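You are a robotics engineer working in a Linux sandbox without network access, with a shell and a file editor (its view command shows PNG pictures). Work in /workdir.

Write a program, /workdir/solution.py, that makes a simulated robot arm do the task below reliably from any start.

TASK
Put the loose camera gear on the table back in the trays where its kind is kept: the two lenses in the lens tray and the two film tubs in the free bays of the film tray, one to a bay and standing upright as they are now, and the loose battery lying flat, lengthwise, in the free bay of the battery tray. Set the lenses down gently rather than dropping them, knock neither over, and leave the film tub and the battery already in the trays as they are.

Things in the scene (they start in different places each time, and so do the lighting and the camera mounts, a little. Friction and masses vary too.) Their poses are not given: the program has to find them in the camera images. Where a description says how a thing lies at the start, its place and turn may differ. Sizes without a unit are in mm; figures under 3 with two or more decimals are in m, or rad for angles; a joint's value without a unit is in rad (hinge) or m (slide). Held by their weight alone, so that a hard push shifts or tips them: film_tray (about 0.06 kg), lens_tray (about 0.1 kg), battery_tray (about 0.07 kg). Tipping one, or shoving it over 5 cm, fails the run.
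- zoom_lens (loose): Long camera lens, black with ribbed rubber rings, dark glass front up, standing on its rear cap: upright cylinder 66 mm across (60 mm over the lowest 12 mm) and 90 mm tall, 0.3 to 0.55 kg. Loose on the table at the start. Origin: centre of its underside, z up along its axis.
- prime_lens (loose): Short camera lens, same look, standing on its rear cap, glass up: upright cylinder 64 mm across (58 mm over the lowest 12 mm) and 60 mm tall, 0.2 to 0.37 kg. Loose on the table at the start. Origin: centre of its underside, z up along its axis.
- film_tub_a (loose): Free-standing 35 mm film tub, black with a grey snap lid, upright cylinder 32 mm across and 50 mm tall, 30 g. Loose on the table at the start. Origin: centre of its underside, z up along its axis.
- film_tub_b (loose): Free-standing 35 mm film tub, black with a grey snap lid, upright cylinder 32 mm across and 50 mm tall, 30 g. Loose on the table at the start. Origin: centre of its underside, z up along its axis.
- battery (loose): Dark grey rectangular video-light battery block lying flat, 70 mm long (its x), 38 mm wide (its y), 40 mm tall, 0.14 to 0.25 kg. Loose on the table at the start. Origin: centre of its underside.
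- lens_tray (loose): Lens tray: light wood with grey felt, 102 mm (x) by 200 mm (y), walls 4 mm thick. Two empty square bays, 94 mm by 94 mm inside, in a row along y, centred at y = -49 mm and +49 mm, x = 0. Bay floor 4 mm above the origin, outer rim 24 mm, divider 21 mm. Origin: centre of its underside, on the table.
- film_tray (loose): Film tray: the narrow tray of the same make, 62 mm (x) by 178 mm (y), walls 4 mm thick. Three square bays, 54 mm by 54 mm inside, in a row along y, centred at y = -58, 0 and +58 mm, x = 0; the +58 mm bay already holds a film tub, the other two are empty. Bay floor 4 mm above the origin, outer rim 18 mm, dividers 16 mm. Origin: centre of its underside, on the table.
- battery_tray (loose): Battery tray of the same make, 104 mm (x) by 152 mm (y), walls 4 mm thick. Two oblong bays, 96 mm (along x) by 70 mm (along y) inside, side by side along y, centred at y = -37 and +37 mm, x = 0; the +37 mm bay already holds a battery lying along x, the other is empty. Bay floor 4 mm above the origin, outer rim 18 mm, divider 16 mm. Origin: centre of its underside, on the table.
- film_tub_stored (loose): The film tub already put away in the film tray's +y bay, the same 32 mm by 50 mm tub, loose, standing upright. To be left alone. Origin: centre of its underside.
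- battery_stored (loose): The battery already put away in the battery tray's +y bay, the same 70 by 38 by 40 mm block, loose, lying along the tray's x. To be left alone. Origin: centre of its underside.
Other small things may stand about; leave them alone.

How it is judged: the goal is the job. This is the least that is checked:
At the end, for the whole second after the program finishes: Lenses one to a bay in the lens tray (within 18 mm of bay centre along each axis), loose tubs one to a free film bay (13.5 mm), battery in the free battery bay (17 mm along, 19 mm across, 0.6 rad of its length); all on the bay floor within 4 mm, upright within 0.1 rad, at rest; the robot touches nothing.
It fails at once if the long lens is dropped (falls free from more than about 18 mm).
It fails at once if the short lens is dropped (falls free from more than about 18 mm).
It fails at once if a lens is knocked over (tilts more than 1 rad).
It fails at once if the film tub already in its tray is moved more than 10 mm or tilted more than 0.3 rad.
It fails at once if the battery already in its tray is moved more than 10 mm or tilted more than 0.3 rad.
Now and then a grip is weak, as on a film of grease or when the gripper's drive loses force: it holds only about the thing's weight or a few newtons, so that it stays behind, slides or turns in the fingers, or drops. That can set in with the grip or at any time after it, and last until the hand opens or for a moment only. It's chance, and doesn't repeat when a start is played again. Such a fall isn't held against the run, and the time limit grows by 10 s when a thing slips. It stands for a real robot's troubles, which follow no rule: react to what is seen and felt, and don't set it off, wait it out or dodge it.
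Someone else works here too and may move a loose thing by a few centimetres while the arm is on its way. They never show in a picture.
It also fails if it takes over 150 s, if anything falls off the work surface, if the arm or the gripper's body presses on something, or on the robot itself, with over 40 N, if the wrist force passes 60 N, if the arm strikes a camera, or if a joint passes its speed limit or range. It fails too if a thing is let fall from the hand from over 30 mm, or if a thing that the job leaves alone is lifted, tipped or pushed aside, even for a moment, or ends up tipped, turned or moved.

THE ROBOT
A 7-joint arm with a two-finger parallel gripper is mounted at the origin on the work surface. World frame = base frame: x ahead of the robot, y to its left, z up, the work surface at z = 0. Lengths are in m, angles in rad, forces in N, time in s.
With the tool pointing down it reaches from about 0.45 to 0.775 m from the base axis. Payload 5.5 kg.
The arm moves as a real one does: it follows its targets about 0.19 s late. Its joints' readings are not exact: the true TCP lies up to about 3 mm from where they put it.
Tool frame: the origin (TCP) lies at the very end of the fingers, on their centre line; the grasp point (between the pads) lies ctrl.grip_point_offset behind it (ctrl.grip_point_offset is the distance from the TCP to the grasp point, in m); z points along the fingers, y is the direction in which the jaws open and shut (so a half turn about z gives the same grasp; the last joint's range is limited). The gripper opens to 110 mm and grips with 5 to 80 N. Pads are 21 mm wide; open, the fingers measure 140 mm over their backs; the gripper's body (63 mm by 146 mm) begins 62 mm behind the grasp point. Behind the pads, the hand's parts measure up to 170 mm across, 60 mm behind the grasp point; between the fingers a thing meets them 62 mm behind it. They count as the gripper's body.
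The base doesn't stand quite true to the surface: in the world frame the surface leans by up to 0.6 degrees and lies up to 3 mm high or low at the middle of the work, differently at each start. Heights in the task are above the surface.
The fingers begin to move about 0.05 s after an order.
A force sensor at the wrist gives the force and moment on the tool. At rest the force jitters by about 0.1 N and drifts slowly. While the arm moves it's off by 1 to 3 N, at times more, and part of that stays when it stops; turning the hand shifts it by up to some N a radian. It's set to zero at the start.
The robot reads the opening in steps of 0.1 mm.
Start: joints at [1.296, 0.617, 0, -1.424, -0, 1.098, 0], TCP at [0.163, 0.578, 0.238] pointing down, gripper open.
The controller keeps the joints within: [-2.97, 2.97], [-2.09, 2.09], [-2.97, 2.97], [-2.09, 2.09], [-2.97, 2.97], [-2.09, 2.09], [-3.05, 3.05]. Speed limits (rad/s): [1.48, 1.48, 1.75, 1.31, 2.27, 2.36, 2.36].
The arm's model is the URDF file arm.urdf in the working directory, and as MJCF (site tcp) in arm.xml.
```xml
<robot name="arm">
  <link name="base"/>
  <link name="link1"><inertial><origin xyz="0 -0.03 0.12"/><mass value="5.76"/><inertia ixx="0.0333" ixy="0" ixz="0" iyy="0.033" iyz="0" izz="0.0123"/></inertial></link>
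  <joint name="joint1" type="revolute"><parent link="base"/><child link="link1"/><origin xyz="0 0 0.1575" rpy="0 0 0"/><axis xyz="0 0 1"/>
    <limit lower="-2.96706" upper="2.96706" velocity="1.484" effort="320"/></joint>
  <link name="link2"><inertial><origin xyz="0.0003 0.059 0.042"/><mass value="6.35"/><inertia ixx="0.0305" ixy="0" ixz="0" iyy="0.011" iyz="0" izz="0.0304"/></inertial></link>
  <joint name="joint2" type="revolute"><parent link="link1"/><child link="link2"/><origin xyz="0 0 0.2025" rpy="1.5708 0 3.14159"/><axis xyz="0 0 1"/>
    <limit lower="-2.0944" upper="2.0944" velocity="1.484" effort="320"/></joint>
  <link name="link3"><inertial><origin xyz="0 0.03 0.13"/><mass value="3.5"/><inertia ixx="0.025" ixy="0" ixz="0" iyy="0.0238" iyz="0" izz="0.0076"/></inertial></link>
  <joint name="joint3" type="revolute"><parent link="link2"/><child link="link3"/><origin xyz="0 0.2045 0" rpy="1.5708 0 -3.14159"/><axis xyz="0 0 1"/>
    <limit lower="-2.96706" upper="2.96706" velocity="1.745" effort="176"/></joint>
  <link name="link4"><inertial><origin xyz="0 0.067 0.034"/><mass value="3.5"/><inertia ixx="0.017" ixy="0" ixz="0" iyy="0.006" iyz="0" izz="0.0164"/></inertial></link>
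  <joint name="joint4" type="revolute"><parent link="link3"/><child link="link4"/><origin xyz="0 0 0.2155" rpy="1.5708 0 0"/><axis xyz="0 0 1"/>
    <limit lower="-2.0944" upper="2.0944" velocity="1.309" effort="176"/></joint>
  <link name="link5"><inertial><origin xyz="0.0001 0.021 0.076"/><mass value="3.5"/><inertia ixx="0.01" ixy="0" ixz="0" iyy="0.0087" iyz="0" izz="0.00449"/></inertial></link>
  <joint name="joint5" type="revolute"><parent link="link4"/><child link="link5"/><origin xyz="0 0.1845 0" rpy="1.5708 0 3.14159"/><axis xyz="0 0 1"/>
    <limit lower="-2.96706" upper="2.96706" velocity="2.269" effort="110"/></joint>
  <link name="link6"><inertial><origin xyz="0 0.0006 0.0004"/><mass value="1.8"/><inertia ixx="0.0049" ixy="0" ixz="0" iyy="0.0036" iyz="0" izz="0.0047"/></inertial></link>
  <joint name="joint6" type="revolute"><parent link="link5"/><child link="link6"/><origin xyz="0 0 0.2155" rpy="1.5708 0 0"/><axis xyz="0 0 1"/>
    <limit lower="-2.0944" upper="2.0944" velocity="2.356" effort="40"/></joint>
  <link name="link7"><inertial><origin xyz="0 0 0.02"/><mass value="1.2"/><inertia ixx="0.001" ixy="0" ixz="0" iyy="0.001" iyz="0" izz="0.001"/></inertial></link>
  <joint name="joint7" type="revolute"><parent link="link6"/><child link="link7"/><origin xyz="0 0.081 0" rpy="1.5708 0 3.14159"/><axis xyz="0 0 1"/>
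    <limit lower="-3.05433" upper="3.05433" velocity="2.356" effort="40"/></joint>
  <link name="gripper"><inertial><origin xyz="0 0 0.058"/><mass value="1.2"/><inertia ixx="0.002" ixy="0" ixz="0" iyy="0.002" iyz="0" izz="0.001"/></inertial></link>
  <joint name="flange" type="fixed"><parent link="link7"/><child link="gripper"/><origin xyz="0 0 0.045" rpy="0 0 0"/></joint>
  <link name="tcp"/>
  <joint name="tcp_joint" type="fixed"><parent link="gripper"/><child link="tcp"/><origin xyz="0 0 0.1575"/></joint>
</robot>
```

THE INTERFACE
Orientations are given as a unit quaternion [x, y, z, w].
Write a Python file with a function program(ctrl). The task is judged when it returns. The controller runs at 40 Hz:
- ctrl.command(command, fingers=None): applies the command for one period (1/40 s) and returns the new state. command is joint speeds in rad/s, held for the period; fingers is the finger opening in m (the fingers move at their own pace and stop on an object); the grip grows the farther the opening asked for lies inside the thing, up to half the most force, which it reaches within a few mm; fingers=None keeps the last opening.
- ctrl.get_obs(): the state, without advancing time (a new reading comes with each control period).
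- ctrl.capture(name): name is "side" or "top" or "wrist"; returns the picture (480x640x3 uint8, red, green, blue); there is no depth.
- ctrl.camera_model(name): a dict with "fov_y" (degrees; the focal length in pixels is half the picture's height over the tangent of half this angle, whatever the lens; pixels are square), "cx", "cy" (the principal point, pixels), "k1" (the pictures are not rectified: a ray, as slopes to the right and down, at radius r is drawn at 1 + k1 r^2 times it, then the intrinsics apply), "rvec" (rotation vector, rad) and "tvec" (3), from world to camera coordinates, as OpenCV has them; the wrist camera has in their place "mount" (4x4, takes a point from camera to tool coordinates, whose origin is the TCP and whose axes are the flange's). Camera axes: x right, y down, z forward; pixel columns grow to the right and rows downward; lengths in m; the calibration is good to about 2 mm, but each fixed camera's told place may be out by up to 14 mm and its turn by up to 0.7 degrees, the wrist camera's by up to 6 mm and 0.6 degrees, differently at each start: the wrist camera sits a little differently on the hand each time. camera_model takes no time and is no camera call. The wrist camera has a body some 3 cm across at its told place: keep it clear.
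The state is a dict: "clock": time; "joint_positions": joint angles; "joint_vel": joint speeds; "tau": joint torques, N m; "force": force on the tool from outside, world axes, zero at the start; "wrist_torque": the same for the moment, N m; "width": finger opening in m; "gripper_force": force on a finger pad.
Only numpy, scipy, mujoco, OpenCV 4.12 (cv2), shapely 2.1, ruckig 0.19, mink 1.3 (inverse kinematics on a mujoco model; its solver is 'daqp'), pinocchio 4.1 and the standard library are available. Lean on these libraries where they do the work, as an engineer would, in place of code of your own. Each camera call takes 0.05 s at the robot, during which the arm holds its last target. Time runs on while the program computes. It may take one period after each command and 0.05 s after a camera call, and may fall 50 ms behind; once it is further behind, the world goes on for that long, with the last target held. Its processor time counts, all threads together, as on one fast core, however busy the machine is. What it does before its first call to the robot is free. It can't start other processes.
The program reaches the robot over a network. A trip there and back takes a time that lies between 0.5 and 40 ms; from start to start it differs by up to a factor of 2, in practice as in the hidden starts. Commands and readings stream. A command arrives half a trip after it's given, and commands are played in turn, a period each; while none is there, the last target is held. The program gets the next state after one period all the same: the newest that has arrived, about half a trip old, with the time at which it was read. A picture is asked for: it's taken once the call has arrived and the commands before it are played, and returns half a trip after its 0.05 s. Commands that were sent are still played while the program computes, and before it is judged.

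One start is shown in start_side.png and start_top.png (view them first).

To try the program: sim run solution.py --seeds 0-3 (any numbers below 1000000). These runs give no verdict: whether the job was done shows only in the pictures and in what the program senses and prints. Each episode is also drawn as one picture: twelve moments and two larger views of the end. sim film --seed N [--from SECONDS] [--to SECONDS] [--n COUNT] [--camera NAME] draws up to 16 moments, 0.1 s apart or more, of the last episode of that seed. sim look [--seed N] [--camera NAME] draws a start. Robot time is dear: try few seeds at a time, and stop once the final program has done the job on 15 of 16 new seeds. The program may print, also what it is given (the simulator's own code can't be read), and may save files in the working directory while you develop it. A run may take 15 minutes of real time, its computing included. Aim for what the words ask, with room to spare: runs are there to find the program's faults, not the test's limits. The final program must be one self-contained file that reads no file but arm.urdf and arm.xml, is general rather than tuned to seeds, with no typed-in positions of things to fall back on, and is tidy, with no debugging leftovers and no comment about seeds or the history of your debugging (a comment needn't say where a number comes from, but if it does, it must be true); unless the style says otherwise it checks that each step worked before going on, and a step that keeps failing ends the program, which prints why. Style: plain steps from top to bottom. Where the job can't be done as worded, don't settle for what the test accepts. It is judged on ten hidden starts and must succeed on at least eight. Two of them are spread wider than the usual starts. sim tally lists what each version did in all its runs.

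View /workdir/start_side.png

View /workdir/start_top.png

```bash
cd /workdir; ls -la; cat arm.xml; sim --help; nproc; python -V
```

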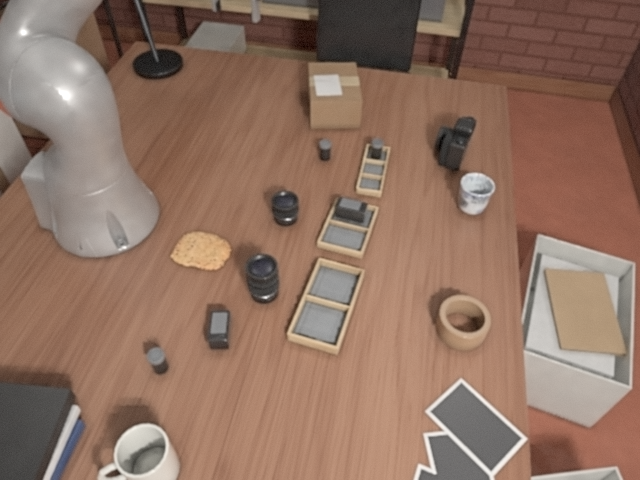

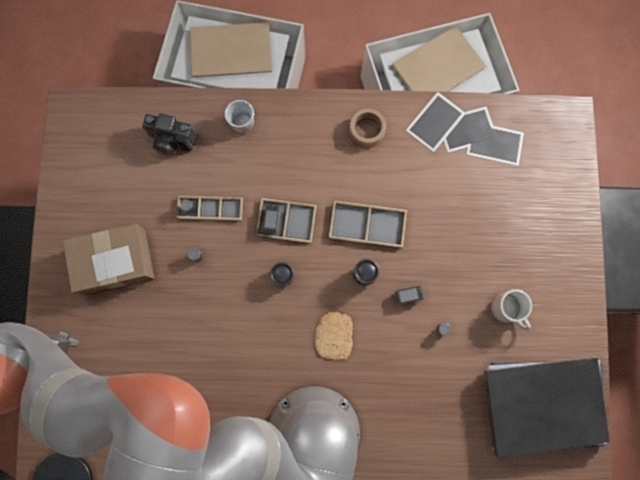

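```text
total 816
drwxr-xr-x  3 agent agent   4096 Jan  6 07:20 .
drwxr-xr-x 23 root  root    4096 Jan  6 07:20 ..
-rw-r--r--  1 agent agent   3287 Jan  1  1970 arm.urdf
-rw-r--r--  1 agent agent   2241 Jan  1  1970 arm.xml
drwxr-xr-x  2 agent agent   4096 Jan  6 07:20 pics
-rw-r--r--  1 agent agent 405280 Jan  1  1970 start_side.png
-rw-r--r--  1 agent agent 405532 Jan  1  1970 start_top.png
<mujoco model="arm">
  <compiler angle="radian" eulerseq="XYZ"/>
  <worldbody>
    <body name="link1" pos="0 0 0.1575" euler="0 0 0">
      <joint name="joint1" axis="0 0 1" range="-2.96706 2.96706" armature="6.61"/>
      <inertial pos="0 -0.03 0.12" mass="5.76" fullinertia="0.0333 0.033 0.0123 0 0 0"/>
      <body name="link2" pos="0 0 0.2025" euler="1.5708 0 3.14159">
        <joint name="joint2" axis="0 0 1" range="-2.0944 2.0944" armature="6.61"/>
        <inertial pos="0.0003 0.059 0.042" mass="6.35" fullinertia="0.0305 0.011 0.0304 0 0 0"/>
        <body name="link3" pos="0 0.2045 0" euler="1.5708 0 -3.14159">
          <joint name="joint3" axis="0 0 1" range="-2.96706 2.96706" armature="3.13"/>
          <inertial pos="0 0.03 0.13" mass="3.5" fullinertia="0.025 0.0238 0.0076 0 0 0"/>
          <body name="link4" pos="0 0 0.2155" euler="1.5708 0 0">
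            <joint name="joint4" axis="0 0 1" range="-2.0944 2.0944" armature="3.13"/>
            <inertial pos="0 0.067 0.034" mass="3.5" fullinertia="0.017 0.006 0.0164 0 0 0"/>
            <body name="link5" pos="0 0.1845 0" euler="1.5708 0 3.14159">
              <joint name="joint5" axis="0 0 1" range="-2.96706 2.96706" armature="1.76"/>
              <inertial pos="0.0001 0.021 0.076" mass="3.5" fullinertia="0.01 0.0087 0.00449 0 0 0"/>
              <body name="link6" pos="0 0 0.2155" euler="1.5708 0 0">
                <joint name="joint6" axis="0 0 1" range="-2.0944 2.0944" armature="0.514"/>
                <inertial pos="0 0.0006 0.0004" mass="1.8" fullinertia="0.0049 0.0036 0.0047 0 0 0"/>
                <body name="link7" pos="0 0.081 0" euler="1.5708 0 3.14159">
                  <joint name="joint7" axis="0 0 1" range="-3.05433 3.05433" armature="0.504"/>
                  <inertial pos="0 0 0.02" mass="1.2" fullinertia="0.001 0.001 0.001 0 0 0"/>
                  <body name="gripper" pos="0 0 0.045" euler="0 0 0">
                    <inertial pos="0 0 0.058" mass="1.2" diaginertia="0.002 0.002 0.001"/>
                    <site name="tcp" pos="0 0 0.1575"/>
                  </body>
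                </body>
              </body>
            </body>
          </body>
        </body>
      </body>
    </body>
  </worldbody>
</mujoco>usage: sim [-h] {run,look,film,tally} ...

positional arguments:
  {run,look,film,tally}

options:
  -h, --help            show this help message and exit
4
Python 3.13.15
```

```bash
cd /workdir; sim run -h; sim look -h; sim film -h; for s in 1 2 3 4 5 6 7 8; do sim look --seed $s --camera top; done; sim look --seed 1 --camera wrist; ls pics; python -c "import matplotlib, PIL; print('ok')"; pip list 2>/dev/null
```

```text
usage: sim run [-h] [--seeds SEEDS] [--film] program

positional arguments:
  program

options:
  -h, --help     show this help message and exit
  --seeds SEEDS
  --film
usage: sim look [-h] [--seed SEED] [--camera CAMERA]

options:
  -h, --help       show this help message and exit
  --seed SEED
  --camera CAMERA
usage: sim film [-h] [--seed SEED] [--from START] [--to STOP] [--n N]
                [--camera CAMERA]

options:
  -h, --help       show this help message and exit
  --seed SEED
  --from START
  --to STOP
  --n N
  --camera CAMERA
picture: /workdir/pics/look_1.png
picture: /workdir/pics/look_2.png
picture: /workdir/pics/look_3.png
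picture: /workdir/pics/look_4.png
picture: /workdir/pics/look_5.png
picture: /workdir/pics/look_6.png
picture: /workdir/pics/look_7.png
picture: /workdir/pics/look_8.png
picture: /workdir/pics/look_9.png
look_1.png
look_2.png
look_3.png
look_4.png
look_5.png
look_6.png
look_7.png
look_8.png
look_9.png
Traceback (most recent call last):
  File "<string>", line 1, in <module>
    import matplotlib, PIL; print('ok')
    ^^^^^^^^^^^^^^^^^^^^^^
ModuleNotFoundError: No module named 'matplotlib'
```

```bash
cd /workdir; python -c "
import cv2,numpy as np
I=[cv2.imread(f'pics/look_{i}.png') for i in range(1,10)]
print([i.shape for i in I])
cv2.imwrite('m.png',np.vstack([np.hstack(I[k:k+3]) for k in (0,3,6)]))"
```

View /workdir/m.png

```text
[(480, 640, 3), (480, 640, 3), (480, 640, 3), (480, 640, 3), (480, 640, 3), (480, 640, 3), (480, 640, 3), (480, 640, 3), (480, 640, 3)]
```

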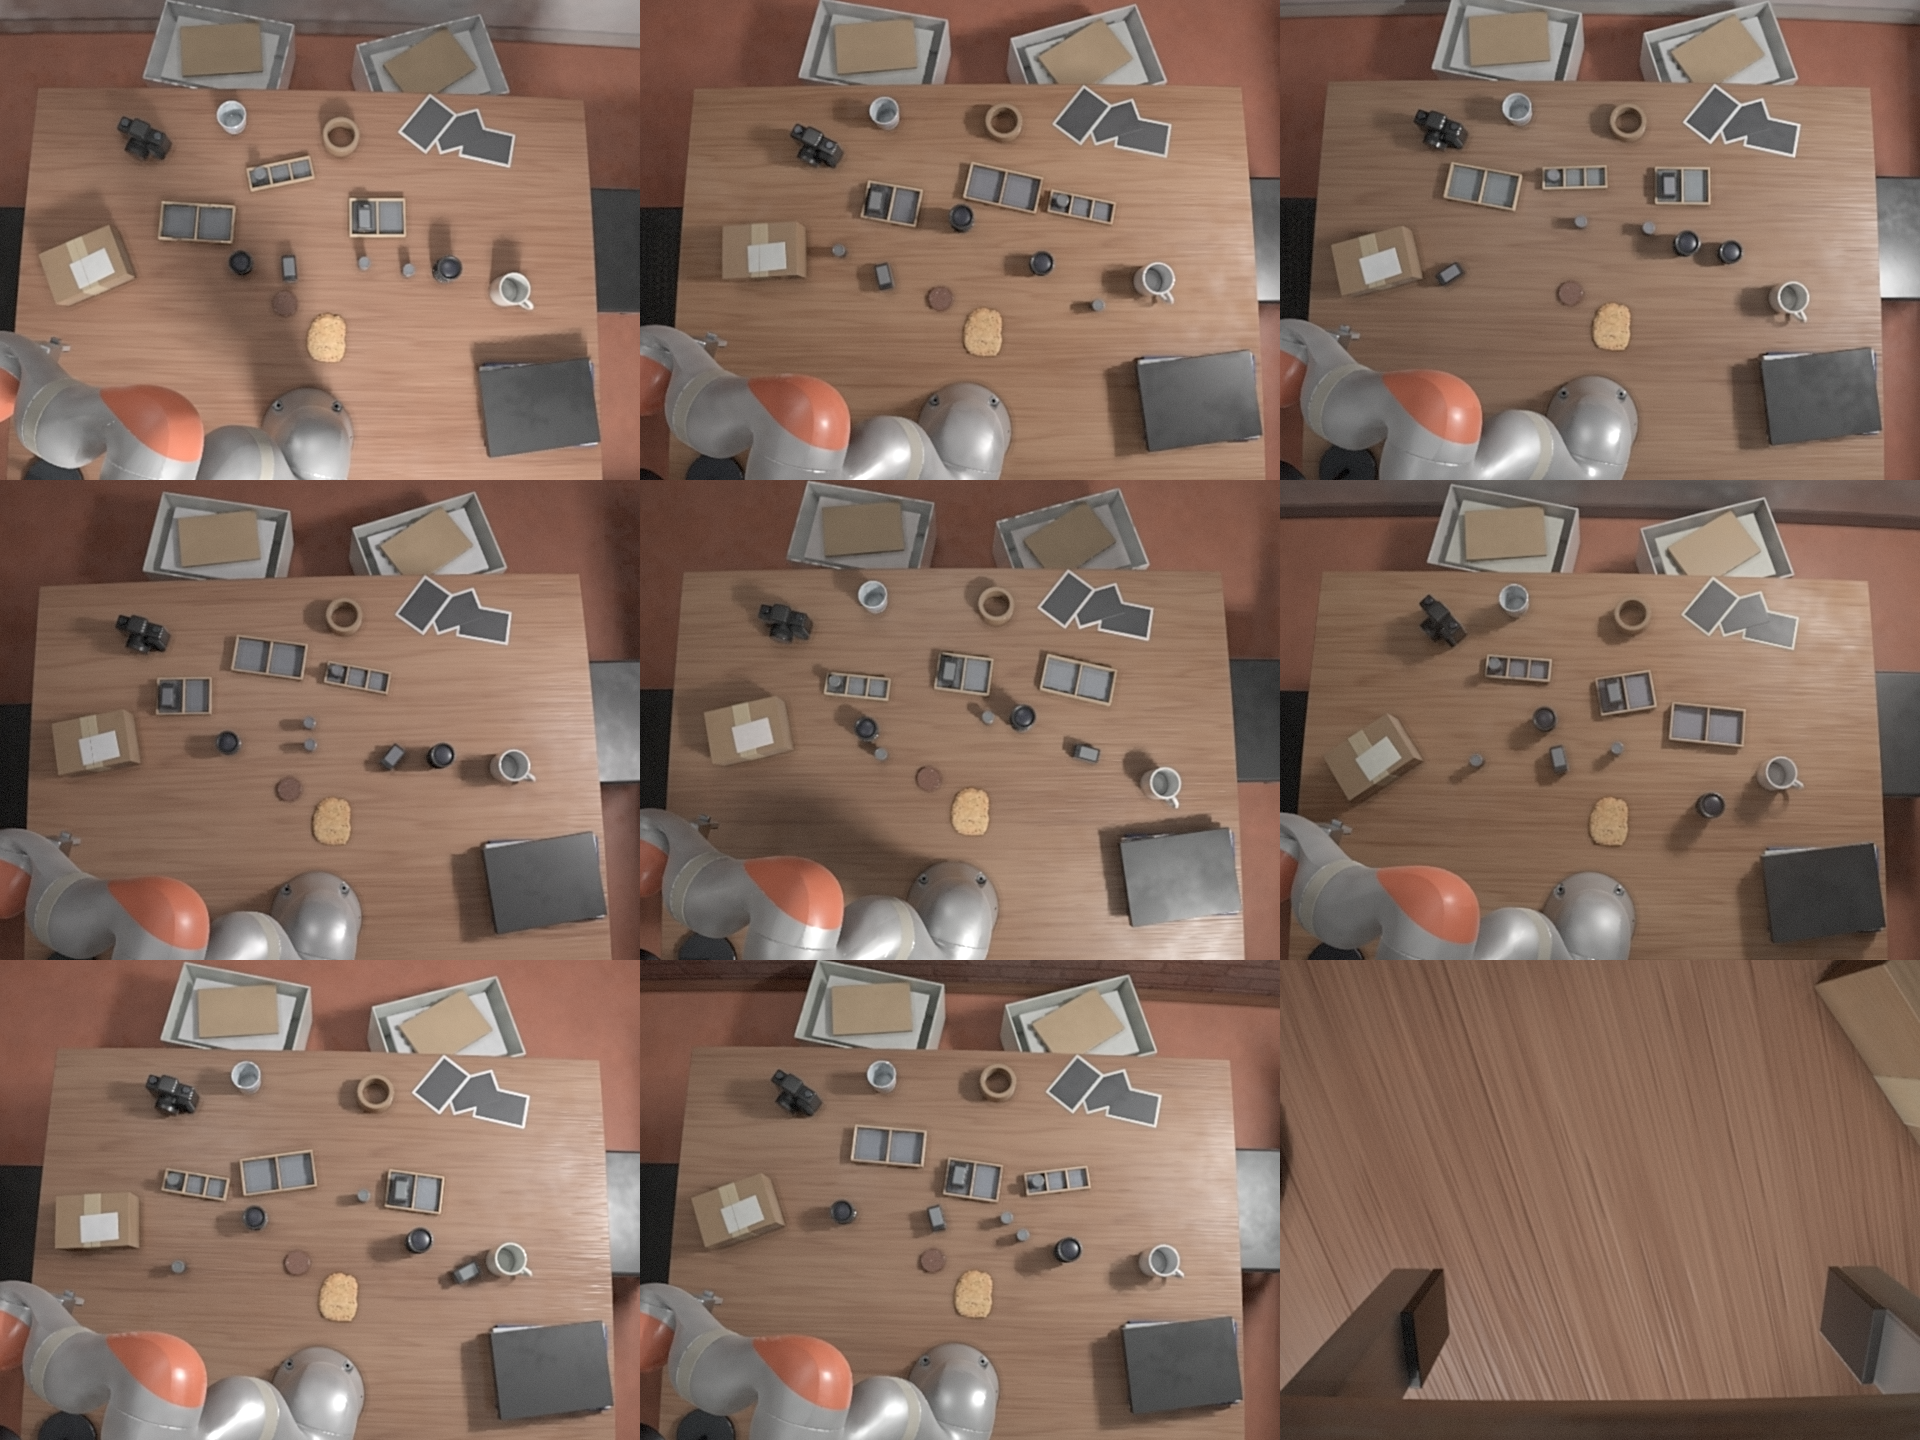

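```bash
cd /workdir; mkdir -p dev data; cat > dev/p0.py <<'E'
import numpy as np,time
def program(ctrl):
    np.set_printoptions(precision=4,suppress=True)
    for n in ('top','side','wrist'): print(n,ctrl.camera_model(n))
    print(ctrl.grip_point_offset, ctrl.get_obs(), [a for a in dir(ctrl) if a[0]!='_'])
E
sim run dev/p0.py --seeds 1; python -c "
import cv2,numpy as np,subprocess
"; for s in 1 3 7; do sim look --seed $s --camera side; done
```

```text
seed 1: ran (1.3 s)
  peaks (forces smoothed over 0.04 s; joint_speed as a share of its limit): {'wrist_N': 0.03, 'joint_speed': 0.0}
  printed:
    top {'fov_y': 43.273496948777094, 'cx': 319.98713384720725, 'cy': 239.7633216999373, 'k1': -0.10031651179661075, 'rvec': array([ 2.1663, -2.1328,  0.1733]), 'tvec': array([-0.0156,  0.5014,  1.5692])}
    side {'fov_y': 49.538976694666786, 'cx': 320.16865082513505, 'cy': 242.50929902755294, 'k1': -0.03346071122554968, 'rvec': array([ 2.4104,  0.2201, -0.1069]), 'tvec': array([-0.4811, -0.0444,  1.2617])}
    wrist {'fov_y': 49.50741484588795, 'cx': 316.7436875651304, 'cy': 234.89145220630408, 'k1': -0.07189495435113563, 'mount': array([[-0.0001,  0.9654,  0.2607, -0.0676],
           [-1.    , -0.0001, -0.0001,  0.0146],
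           [-0.0001, -0.2607,  0.9654, -0.1374],
           [ 0.    ,  0.    ,  0.    ,  1.    ]])}
    0.0125 {'clock': 0.0, 'joint_positions': array([ 1.296 ,  0.6173,  0.    , -1.4244,  0.    ,  1.0983, -0.    ]), 'joint_vel': array([-0.0027,  0.0003,  0.0032,  0.0031,  0.002 ,  0.0029,  0.0012]), 'tau': array([ -0.5424, -60.1865,  -0.6702,  24.8191,  -0.6085,   0.0368,
             0.0641]), 'force': array([0., 0., 0.]), 'wrist_torque': array([ 0.0044, -0.0101,  0.003 ]), 'gripper_force': 0.0, 'width': 0.11055799999999999} ['PlanningError', 'camera_model', 'capture', 'command', 'get_obs', 'grip_point_offset']
1 run
picture: /workdir/pics/look_10.png
picture: /workdir/pics/look_11.png
picture: /workdir/pics/look_12.png
```

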